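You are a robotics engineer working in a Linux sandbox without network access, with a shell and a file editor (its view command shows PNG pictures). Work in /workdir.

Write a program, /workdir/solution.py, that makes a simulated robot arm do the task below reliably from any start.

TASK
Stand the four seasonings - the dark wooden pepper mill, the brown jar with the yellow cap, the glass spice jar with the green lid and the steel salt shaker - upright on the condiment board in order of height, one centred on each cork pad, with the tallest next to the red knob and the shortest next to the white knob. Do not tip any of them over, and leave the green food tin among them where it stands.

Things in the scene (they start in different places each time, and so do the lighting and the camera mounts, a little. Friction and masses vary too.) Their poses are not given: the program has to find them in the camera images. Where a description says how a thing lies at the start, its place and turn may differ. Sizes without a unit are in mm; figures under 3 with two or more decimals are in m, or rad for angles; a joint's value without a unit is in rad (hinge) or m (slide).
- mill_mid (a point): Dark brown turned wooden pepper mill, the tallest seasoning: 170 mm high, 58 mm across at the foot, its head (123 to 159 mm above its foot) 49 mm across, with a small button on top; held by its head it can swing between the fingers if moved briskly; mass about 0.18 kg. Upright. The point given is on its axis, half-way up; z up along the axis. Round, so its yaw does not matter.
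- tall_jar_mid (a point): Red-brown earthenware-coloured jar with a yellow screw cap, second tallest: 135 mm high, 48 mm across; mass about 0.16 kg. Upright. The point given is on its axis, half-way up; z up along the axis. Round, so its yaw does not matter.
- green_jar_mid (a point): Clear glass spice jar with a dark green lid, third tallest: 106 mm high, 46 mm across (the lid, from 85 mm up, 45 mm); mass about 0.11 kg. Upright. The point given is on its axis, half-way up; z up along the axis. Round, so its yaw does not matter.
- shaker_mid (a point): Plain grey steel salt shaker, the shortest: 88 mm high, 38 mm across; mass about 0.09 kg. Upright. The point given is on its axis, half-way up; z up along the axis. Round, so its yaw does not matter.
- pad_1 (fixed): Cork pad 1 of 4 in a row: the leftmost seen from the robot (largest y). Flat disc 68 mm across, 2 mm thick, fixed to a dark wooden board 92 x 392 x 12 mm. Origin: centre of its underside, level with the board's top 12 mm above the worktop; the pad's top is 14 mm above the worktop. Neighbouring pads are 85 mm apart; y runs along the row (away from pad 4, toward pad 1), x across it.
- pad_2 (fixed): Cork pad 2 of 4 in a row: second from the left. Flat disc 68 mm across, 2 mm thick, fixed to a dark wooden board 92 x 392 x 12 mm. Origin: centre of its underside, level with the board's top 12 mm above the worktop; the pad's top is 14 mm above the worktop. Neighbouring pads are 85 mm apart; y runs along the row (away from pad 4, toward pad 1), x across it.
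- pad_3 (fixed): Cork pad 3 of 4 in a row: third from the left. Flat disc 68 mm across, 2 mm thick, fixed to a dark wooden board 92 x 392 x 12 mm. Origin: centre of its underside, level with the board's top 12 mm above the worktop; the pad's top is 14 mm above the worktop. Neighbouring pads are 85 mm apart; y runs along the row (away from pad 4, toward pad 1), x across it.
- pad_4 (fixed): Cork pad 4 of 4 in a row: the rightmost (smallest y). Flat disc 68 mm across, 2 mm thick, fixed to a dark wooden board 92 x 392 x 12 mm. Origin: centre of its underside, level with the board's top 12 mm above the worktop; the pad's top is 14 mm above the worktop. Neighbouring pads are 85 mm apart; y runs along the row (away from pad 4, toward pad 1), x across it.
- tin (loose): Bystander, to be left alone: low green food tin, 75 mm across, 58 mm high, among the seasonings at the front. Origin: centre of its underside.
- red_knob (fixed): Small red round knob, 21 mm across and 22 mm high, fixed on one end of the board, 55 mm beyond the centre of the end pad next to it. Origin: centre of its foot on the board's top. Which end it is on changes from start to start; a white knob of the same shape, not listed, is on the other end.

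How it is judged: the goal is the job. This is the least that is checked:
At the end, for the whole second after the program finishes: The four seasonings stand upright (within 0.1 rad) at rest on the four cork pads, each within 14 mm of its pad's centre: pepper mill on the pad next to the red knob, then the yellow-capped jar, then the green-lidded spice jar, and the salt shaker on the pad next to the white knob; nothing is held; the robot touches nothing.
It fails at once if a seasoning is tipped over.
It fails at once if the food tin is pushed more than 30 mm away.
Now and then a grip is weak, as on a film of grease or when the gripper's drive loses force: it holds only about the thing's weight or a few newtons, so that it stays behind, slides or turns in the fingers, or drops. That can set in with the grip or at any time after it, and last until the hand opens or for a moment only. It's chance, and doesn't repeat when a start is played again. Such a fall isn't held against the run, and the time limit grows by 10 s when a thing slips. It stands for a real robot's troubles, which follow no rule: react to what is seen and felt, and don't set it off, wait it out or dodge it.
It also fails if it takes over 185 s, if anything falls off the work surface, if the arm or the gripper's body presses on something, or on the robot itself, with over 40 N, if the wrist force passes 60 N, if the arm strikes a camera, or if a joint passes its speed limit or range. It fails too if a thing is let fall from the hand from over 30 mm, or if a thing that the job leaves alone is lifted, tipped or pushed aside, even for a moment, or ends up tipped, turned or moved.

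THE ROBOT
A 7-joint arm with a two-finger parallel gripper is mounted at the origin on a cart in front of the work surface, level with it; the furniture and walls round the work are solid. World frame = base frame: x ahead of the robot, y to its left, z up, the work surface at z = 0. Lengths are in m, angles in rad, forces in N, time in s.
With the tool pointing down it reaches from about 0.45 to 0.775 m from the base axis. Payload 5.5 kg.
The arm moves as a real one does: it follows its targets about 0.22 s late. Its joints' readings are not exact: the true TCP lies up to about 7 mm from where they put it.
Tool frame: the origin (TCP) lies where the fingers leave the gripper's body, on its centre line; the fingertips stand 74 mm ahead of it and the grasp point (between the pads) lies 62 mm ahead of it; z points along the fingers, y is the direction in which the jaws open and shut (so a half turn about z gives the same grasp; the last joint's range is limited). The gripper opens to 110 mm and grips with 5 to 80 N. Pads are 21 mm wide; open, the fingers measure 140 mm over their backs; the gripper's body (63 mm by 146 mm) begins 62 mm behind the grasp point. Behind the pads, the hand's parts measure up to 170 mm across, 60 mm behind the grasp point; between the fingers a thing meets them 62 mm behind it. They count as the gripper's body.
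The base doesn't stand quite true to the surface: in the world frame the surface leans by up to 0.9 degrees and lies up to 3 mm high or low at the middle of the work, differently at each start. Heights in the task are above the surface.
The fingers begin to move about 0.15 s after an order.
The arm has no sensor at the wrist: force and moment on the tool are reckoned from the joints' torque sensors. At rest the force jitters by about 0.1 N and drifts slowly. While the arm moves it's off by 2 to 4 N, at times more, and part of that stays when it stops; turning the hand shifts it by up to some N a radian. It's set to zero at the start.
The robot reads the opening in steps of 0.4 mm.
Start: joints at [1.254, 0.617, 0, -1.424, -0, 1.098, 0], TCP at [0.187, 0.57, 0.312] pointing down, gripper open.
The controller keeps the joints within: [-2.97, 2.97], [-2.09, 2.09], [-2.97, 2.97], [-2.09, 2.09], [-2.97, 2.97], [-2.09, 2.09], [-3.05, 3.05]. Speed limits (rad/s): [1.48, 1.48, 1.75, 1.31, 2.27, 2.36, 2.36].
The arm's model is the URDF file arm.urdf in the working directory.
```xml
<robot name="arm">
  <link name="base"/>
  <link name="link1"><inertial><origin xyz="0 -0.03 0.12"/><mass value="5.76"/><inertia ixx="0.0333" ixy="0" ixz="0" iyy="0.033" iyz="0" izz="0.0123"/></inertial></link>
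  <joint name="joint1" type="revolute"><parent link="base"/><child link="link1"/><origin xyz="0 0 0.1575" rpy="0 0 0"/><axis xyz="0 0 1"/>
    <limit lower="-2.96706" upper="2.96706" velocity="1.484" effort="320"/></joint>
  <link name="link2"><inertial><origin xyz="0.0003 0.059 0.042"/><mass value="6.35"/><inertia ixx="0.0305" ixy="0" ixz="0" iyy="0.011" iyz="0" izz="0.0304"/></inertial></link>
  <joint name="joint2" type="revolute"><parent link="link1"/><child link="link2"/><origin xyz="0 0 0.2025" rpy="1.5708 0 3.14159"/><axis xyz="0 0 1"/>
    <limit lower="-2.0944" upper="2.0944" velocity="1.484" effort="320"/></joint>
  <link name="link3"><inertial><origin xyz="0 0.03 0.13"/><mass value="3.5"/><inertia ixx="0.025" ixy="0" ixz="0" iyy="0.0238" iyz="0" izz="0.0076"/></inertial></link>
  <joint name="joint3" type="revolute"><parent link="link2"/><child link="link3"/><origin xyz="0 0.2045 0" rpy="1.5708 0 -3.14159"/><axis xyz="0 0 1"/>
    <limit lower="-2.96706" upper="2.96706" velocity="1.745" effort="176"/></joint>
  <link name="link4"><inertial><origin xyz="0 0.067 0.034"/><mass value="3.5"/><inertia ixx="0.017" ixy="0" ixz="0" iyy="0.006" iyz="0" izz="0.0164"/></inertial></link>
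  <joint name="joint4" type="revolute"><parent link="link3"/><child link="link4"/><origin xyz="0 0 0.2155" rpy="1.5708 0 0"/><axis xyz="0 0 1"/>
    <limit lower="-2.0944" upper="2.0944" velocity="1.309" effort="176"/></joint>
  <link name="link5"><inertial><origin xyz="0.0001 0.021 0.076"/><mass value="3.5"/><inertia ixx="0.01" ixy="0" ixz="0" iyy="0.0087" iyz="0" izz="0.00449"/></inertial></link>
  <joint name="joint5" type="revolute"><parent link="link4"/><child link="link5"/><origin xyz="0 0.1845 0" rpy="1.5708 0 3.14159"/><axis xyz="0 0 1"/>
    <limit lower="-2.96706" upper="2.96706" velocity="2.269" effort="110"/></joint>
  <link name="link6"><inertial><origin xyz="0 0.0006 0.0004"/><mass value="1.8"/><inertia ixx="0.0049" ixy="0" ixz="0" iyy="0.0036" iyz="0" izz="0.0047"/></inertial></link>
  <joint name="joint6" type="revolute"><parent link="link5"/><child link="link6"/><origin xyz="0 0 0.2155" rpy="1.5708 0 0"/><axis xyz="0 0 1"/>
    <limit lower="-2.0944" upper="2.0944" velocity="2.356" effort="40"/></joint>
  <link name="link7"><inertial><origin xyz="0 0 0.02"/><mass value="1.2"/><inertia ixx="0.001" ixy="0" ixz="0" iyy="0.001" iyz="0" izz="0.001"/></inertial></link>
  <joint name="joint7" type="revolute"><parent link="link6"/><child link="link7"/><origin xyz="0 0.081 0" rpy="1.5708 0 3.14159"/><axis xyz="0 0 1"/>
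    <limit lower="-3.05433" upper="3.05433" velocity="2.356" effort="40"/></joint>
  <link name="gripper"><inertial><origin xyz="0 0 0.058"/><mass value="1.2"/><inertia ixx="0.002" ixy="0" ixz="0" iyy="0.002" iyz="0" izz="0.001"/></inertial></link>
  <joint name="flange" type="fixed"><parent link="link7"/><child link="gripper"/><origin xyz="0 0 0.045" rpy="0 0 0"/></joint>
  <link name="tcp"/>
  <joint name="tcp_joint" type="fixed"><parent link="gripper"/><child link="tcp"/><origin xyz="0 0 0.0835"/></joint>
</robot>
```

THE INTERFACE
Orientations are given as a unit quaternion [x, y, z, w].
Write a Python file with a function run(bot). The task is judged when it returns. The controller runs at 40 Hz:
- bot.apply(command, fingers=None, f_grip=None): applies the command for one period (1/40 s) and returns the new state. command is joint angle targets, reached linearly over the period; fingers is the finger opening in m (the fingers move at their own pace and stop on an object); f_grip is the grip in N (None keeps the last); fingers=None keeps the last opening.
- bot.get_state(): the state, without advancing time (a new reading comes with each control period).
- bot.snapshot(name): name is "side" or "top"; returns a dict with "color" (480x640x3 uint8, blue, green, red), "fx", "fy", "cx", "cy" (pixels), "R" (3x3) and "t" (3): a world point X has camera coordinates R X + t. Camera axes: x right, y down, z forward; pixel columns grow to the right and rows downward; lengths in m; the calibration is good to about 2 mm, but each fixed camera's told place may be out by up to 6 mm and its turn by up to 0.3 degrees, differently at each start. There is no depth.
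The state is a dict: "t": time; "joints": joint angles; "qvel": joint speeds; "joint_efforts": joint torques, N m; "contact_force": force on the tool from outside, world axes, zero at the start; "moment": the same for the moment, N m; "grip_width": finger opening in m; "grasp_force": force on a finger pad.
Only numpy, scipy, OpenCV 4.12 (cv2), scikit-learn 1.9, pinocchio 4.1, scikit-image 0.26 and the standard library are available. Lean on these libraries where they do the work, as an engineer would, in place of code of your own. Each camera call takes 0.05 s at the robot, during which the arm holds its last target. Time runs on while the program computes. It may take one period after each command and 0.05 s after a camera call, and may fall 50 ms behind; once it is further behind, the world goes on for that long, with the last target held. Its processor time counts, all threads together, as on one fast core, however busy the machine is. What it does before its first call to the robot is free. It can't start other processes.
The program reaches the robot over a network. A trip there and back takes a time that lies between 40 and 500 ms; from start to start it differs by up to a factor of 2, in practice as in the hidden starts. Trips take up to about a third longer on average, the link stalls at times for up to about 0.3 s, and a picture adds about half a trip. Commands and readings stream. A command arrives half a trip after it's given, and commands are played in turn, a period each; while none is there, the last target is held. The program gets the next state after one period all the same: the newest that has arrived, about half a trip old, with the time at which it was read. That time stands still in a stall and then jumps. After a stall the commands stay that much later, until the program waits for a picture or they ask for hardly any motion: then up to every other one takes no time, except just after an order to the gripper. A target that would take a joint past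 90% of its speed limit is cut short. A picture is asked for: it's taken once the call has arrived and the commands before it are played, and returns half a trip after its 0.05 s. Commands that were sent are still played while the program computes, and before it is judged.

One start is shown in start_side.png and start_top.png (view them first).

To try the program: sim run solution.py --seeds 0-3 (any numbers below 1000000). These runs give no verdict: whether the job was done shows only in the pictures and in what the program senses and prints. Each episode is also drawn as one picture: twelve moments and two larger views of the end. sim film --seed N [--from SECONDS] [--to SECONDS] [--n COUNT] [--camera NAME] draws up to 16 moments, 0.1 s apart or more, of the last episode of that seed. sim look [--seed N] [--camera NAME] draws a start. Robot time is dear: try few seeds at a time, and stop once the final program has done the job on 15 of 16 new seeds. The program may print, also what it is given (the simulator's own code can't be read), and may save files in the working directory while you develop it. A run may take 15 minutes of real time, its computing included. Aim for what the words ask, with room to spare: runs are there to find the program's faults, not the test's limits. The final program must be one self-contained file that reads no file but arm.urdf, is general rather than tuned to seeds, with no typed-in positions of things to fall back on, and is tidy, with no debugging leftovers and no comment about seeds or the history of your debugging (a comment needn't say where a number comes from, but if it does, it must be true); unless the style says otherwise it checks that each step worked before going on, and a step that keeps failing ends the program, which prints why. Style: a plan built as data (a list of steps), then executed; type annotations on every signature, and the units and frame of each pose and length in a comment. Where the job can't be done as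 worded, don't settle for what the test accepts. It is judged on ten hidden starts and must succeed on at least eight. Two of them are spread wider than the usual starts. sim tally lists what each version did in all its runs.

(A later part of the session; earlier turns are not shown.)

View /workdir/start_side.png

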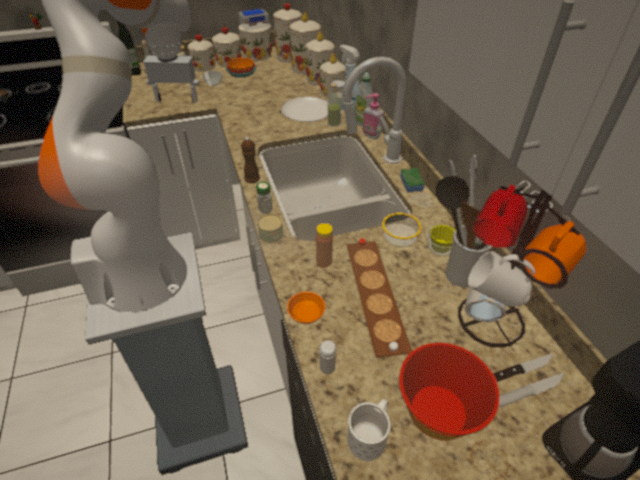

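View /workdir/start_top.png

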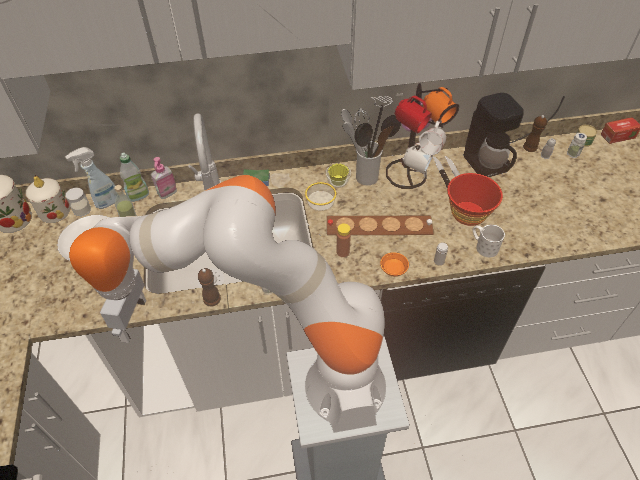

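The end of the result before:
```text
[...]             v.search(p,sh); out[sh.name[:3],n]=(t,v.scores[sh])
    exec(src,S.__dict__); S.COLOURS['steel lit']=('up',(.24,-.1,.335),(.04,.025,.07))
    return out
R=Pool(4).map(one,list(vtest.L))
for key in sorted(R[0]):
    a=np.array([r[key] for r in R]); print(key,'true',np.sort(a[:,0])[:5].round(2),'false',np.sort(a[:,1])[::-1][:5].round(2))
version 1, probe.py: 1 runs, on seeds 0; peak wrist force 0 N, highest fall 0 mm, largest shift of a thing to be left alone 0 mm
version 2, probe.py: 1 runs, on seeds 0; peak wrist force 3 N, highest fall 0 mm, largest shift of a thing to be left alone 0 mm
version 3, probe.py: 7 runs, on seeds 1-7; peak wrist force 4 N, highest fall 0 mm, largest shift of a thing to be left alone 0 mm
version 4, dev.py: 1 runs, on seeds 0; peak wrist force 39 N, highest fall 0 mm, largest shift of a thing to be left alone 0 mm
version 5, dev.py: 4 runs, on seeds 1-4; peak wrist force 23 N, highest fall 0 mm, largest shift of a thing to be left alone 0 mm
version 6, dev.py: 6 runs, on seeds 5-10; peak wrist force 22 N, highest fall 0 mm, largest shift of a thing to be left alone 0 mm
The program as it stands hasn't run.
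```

```bash
cd /workdir && cat -n solution.py | sed -n '757,997p'
```

```text
   757	
   758	    def _look_up(self, values: Array, points: Array) -> Array:
   759	        """The mean of a picture's values round the pixels of points (m, world)."""
   760	        pixels = self.camera.project(points).astype(np.float32)
   761	        return cv2.remap(cv2.blur(np.float32(values), (13, 9)), pixels, None, cv2.INTER_LINEAR)
   762	
   763	    def crockery(self, points: Array) -> Array:
   764	        """How far (0 to 1) points (m, world) are seen against vivid things, which they may hit."""
   765	        hue = (log_colour(self.memory) - self.references["up"])[..., :2]
   766	        return self._look_up(np.any(np.abs(hue) > VIVID_HUE, axis=-1) & self.remembered, points)
   767	
   768	    def firm_ground(self, points: Array) -> Array:
   769	        """How much (0 to 1) of the ground at points (m, world) is bare worktop or board."""
   770	        smooth = cv2.GaussianBlur(self.memory, (0, 0), 1.2)
   771	        alike = np.all(np.abs(log_colour(smooth) - self.references["up"]) < WORKTOP_SPREAD, axis=-1)
   772	        green = smooth[..., 1]
   773	        specks = np.abs(green - cv2.medianBlur(np.uint8(green), 11)) > WORKTOP_SPECKLE * green
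   774	        speckled = np.float32(cv2.blur(np.float32(specks & alike), (15, 11)) > 0.25)
   775	        bare = cv2.morphologyEx(speckled, cv2.MORPH_CLOSE, np.ones((15, 21)))
   776	        bare *= cv2.blur(np.float32(alike), (5, 5)) > 0.6
   777	        bare[~self.remembered] = 0.5
   778	        bare[silhouette(self.camera, board_patches(self.board()), 3)] = 1
   779	        if TIN in self.things:
   780	            bare[silhouette(self.camera, round_patches(TIN, self.foot(TIN)))] = 0
   781	        return self._look_up(bare, points)
   782	
   783	
   784	# ------------------------------------------------------------------------------------------ motion
   785	
   786	def outside_inner_reach(path: Array) -> Array:
   787	    """Paths of poses (m, rad, world), bent round the base where they pass too close to it."""
   788	    reach = np.linalg.norm(path[..., :2], axis=-1, keepdims=True)
   789	    least = np.minimum(INNER_REACH, np.minimum(reach[..., :1, :], reach[..., -1:, :]))
   790	    return np.concatenate([path[..., :2] * np.maximum(1, least / reach), path[..., 2:]], axis=-1)
   791	
   792	
   793	class Arm:
   794	    """Streams commands to the robot and watches the grip."""
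   795	
   796	    def __init__(self, bot: Any, calibration: Calibration) -> None:
   797	        self.bot, self.calibration, self.kinematics = bot, calibration, calibration.kinematics
   798	        self.state = bot.get_state()
   799	        self.target = np.array(self.state["joints"])  # rad, as the joints read
   800	        self.opening = self.state["grip_width"]       # m, as last ordered
   801	        self.force = GRIP_FORCE                       # N, as last ordered
   802	        self.held_width: float | None = None          # m, once a thing has been gripped
   803	        self.faltered = False                         # the grip's force has dropped since then
   804	
   805	    def _tick(self) -> None:
   806	        self.state = self.bot.apply(self.target, fingers=self.opening, f_grip=self.force)
   807	        if self.held_width is not None and not self.firm():
   808	            self.faltered, self.force = True, HARD_GRIP_FORCE
   809	
   810	    def _pose_at(self, readings: Array) -> Array:
   811	        tcp = self.calibration.tcp(readings)
   812	        return np.r_[tcp.act(np.array([0, 0, GRASP_POINT])),
   813	                     np.arctan2(-tcp.rotation[1, 1], -tcp.rotation[0, 1])]
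   814	
   815	    @property
   816	    def pose(self) -> Array:
   817	        """The hand pose (m, rad, world) last ordered."""
   818	        return self._pose_at(self.target)
   819	
   820	    def _readings_for(self, pose: Array, near: Array) -> Array:
   821	        offsets = self.calibration.joint_offsets
   822	        return self.kinematics.solve(pose, near + offsets) - offsets
   823	
   824	    def holding(self) -> bool:
   825	        """Whether the fingers are still on the thing gripped, if only on a narrower part of it."""
   826	        if self.held_width is None:
   827	            return False
   828	        width = self.state["grip_width"]
   829	        return width > self.held_width - 0.004 or (width > 0.006 and self.state["grasp_force"] > 0.5)
   830	
   831	    def firm(self) -> bool:
   832	        return self.state["grasp_force"] > 0.75 * GRIP_FORCE
   833	
   834	    def follow(self, path: Array, speed: float, stops: Array | None = None) -> bool:
   835	        """Move smoothly along poses (m, rad, world) that start at the present one; speed in m/s.
   836	
   837	        Given stops, a flag for each pose, the grip is watched: while it is weak the hand heads for
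   838	        the next stop, and if it has lost its thing or caught it again the hand brakes at once.
   839	        Returns whether the end of the path was reached.
   840	        """
   841	        joints = [self.target]
   842	        for pose in path:
   843	            joints.append(self._readings_for(pose, joints[-1]))
   844	        joints = np.array(joints[1:])
   845	        joints += np.linspace(1, 0, len(path))[:, None] * (self.target - joints[0])
   846	        times = np.maximum(
   847	            np.linalg.norm(np.diff(path[:, :3], axis=0), axis=1) / speed,
   848	            (np.abs(np.diff(joints, axis=0)) / (0.6 * self.kinematics.model.velocityLimit)).max(1))
   849	        along = np.r_[0, np.cumsum(times + 1e-6)]  # s, at full speed
   850	        ramp = 0.5                                 # s from rest to full speed
   851	        done, rate, end = 0.0, 0.0, along[-1]
   852	        while done < end:
   853	            if stops is not None and (self.faltered or not self.holding()):
   854	                soonest = done + rate ** 2 * ramp / 2
   855	                weak = self.holding() and not self.firm()
   856	                end = along[stops & (along >= soonest)].min(initial=end) if weak else min(end, soonest)
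   857	            rate = min(rate + PERIOD / ramp, 1.0, np.sqrt(2 * (end - done) / ramp))
   858	            done = min(done + rate * PERIOD, end)
   859	            self.target = np.array([np.interp(done, along, column) for column in joints.T])
   860	            self._tick()
   861	        return bool(end == along[-1])
   862	
   863	    def move(self, pose: Array, speed: float) -> None:
   864	        """Move straight to a pose (m, rad, world), as far as the base allows; speed in m/s."""
   865	        start = self.pose
   866	        count = 3 + int(np.linalg.norm(pose - start) / 0.01)
   867	        self.follow(outside_inner_reach(np.linspace(start, pose, count)), speed)
   868	
   869	    def move_to_z(self, z: float, speed: float = LIFT_SPEED) -> None:
   870	        """Move the grasp point up or down to z (m, world); speed in m/s."""
   871	        pose = self.pose
   872	        pose[2] = z
   873	        self.move(pose, speed)
   874	
   875	    def settle(self, tolerance: float = 0.0012) -> None:
   876	        """Wait until every joint is within tolerance (rad) of its target."""
   877	        for _ in range(round(3 / PERIOD)):
   878	            self._tick()
   879	            if np.abs(self.state["joints"] - self.target).max() < tolerance:
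   880	                return
   881	        raise Failure("the arm does not reach its target")
   882	
   883	    def feel_down(self, lowest: float) -> Array | None:
   884	        """Creep down until something is felt, or to z = lowest (m, world).
   885	
   886	        Returns the joint readings (rad) at the touch, where the hand then rests, or None.
   887	        """
   888	        self.settle(0.002)
   889	        pose, forces = self.pose, []
   890	        while True:
   891	            z = self._pose_at(self.state["joints"])[2]
   892	            forces.append(self.state["contact_force"][2])
   893	            if forces[-1] - np.median(forces[-40:]) > TOUCH_FORCE:
   894	                self.target = np.array(self.state["joints"])
   895	                self._tick()
   896	                return self.target
   897	            if z < lowest:
   898	                return None
   899	            if len(forces) > 20 / PERIOD:
   900	                raise Failure("the hand does not get down")
   901	            pose[2] = min(pose[2], max(pose[2] - FEEL_SPEED * PERIOD, z - FEEL_LEAD))
   902	            self.target = self._readings_for(pose, self.target)
   903	            self._tick()
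   904	
   905	    def set_opening(self, width: float) -> None:
   906	        """Order an opening (m), which the fingers take up during the next moves."""
   907	        self.opening, self.force, self.held_width, self.faltered = width, GRIP_FORCE, None, False
   908	
   909	    def await_opening(self) -> None:
   910	        for _ in range(round(3 / PERIOD)):
   911	            if abs(self.state["grip_width"] - self.opening) < 0.002:
   912	                return
   913	            self._tick()
   914	        raise Failure("the fingers do not reach their opening")
   915	
   916	    def grip(self, width: float) -> None:
   917	        """Close gently on a thing of the given width (m)."""
   918	        while self.opening > width - 0.004:
   919	            self.opening -= 0.045 * PERIOD
   920	            self._tick()
   921	        self.opening = 0.0
   922	        widths = []
   923	        for _ in range(round(2 / PERIOD)):
   924	            self._tick()
   925	            widths.append(self.state["grip_width"])
   926	            if len(widths) > 8 and np.ptp(widths[-8:]) < 0.0005 and self.state["grasp_force"] > 1:
   927	                break
   928	        if not self.firm():
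   929	            raise Failure(f"the grip is weak ({self.state['grasp_force']:.0f} N)")
   930	        if abs(widths[-1] - width) > 0.006:
   931	            raise Failure(f"the fingers closed to {widths[-1]:.3f} m, not {width:.3f} m")
   932	        self.held_width = widths[-1]
   933	
   934	
   935	# ---------------------------------------------------------------------------------- finding a way
   936	
   937	def hand_parts(width: float) -> list[Part]:
   938	    """The fingers and the body of the hand, open by width (m)."""
   939	    return [(width / 2 + 0.005, 0.013, GRASP_POINT - FINGERTIP),
   940	            (max(0.055, width / 2), 0.034, GRASP_POINT)]
   941	
   942	
   943	def last_joint(poses: Array) -> Array:
   944	    """The angle (rad) that joint 7 has at poses (m, rad, world)."""
   945	    return np.arctan2(poses[..., 1], poses[..., 0]) - np.pi / 2 - poses[..., 3]
   946	
   947	
   948	def gap(poses: Array, part: Part, shape: Shape, foot: Array) -> Array:
   949	    """The level distance (m) from a part of the hand at poses to a thing at foot (m, world)."""
   950	    jaws = np.stack([np.cos(poses[..., 3]), np.sin(poses[..., 3])], axis=-1)
   951	    offset = foot[:2] - poses[..., :2]
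   952	    nearest = np.clip((offset * jaws).sum(-1, keepdims=True), -part[0], part[0]) * jaws
   953	    return np.linalg.norm(offset - nearest, axis=-1) - part[1] - shape.radius
   954	
   955	
   956	def roomiest_pose(point: Array, width: float, shape: Shape, vision: Vision) -> Array:
   957	    """The pose at point (m, world) that gives the hand, open by width (m), room round a thing.
   958	
   959	    Of the yaws that clear the other things known, those are preferred that lie across the board,
   960	    and that keep the hand's ends away from crockery.
   961	    """
   962	    across = vision.board()[3]
   963	    yaws = across + np.linspace(-np.pi / 2, np.pi / 2, 37)
   964	    poses = np.c_[np.tile(point, (len(yaws), 1)), yaws]
   965	    poses = poses[np.abs(last_joint(poses)) < 2.85]
   966	    yaws = poses[:, 3]
   967	    room = np.full(len(yaws), 1.5 * MARGIN)
   968	    for other, foot in vision.feet(but=shape).items():
   969	        for part in hand_parts(width):
   970	            if point[2] + part[2] < foot[2] + other.height + MARGIN / 2:
   971	                room = np.minimum(room, gap(poses, part, other, foot))
   972	    ends = np.array([[x, y, GRASP_POINT - MARGIN] for x in (-0.085, -0.065, 0.065, 0.085)
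   973	                     for y in (-0.02, 0.02)])
   974	    crockery = vision.crockery(
   975	        np.array([point + Rotation.from_euler("z", yaw).apply(ends) for yaw in yaws]))
   976	    best = np.argmax(room - 0.02 * crockery.mean(1) - 0.005 * (yaws - across) ** 2)
   977	    if room[best] < 0.004:
   978	        raise Failure("there is no room for the hand")
   979	    return poses[best]
   980	
   981	
   982	def carry_path(start: Array, goal: Array, shape: Shape, hang: float, vision: Vision) -> Array:
   983	    """Poses (m, rad, world) that take a thing from above start to above goal (m, rad, world).
   984	
   985	    Its foot is hang (m) below the grasp point. The path is a level curve, low and over firm
   986	    ground as far as can be, so that a thing that slips has the best chance to land on its foot.
   987	    """
   988	    u = np.linspace(0, 1, 80)[:, None]
   989	    bends = np.array([[x, y] for x in np.arange(0.15, 0.70, 0.03)
   990	                      for y in np.arange(SEARCH_Y[0], SEARCH_Y[1], 0.04)])
   991	    paths = np.tile((1 - u) * start + u * goal, (len(bends), 1, 1))
   992	    paths[..., :2] = (1 - u) ** 2 * start[:2] + 2 * u * (1 - u) * bends[:, None] + u ** 2 * goal[:2]
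   993	    paths = outside_inner_reach(paths)
   994	
   995	    ground = vision.calibration.above((start + goal) / 2, 0.0)[2]
   996	    needed = np.full(paths.shape[:2], -np.inf)
   997	    knobs = [(KNOB, board_point(vision.board(), 0, y, BOARD_TOP)) for y in (KNOB_Y, -KNOB_Y)]
```

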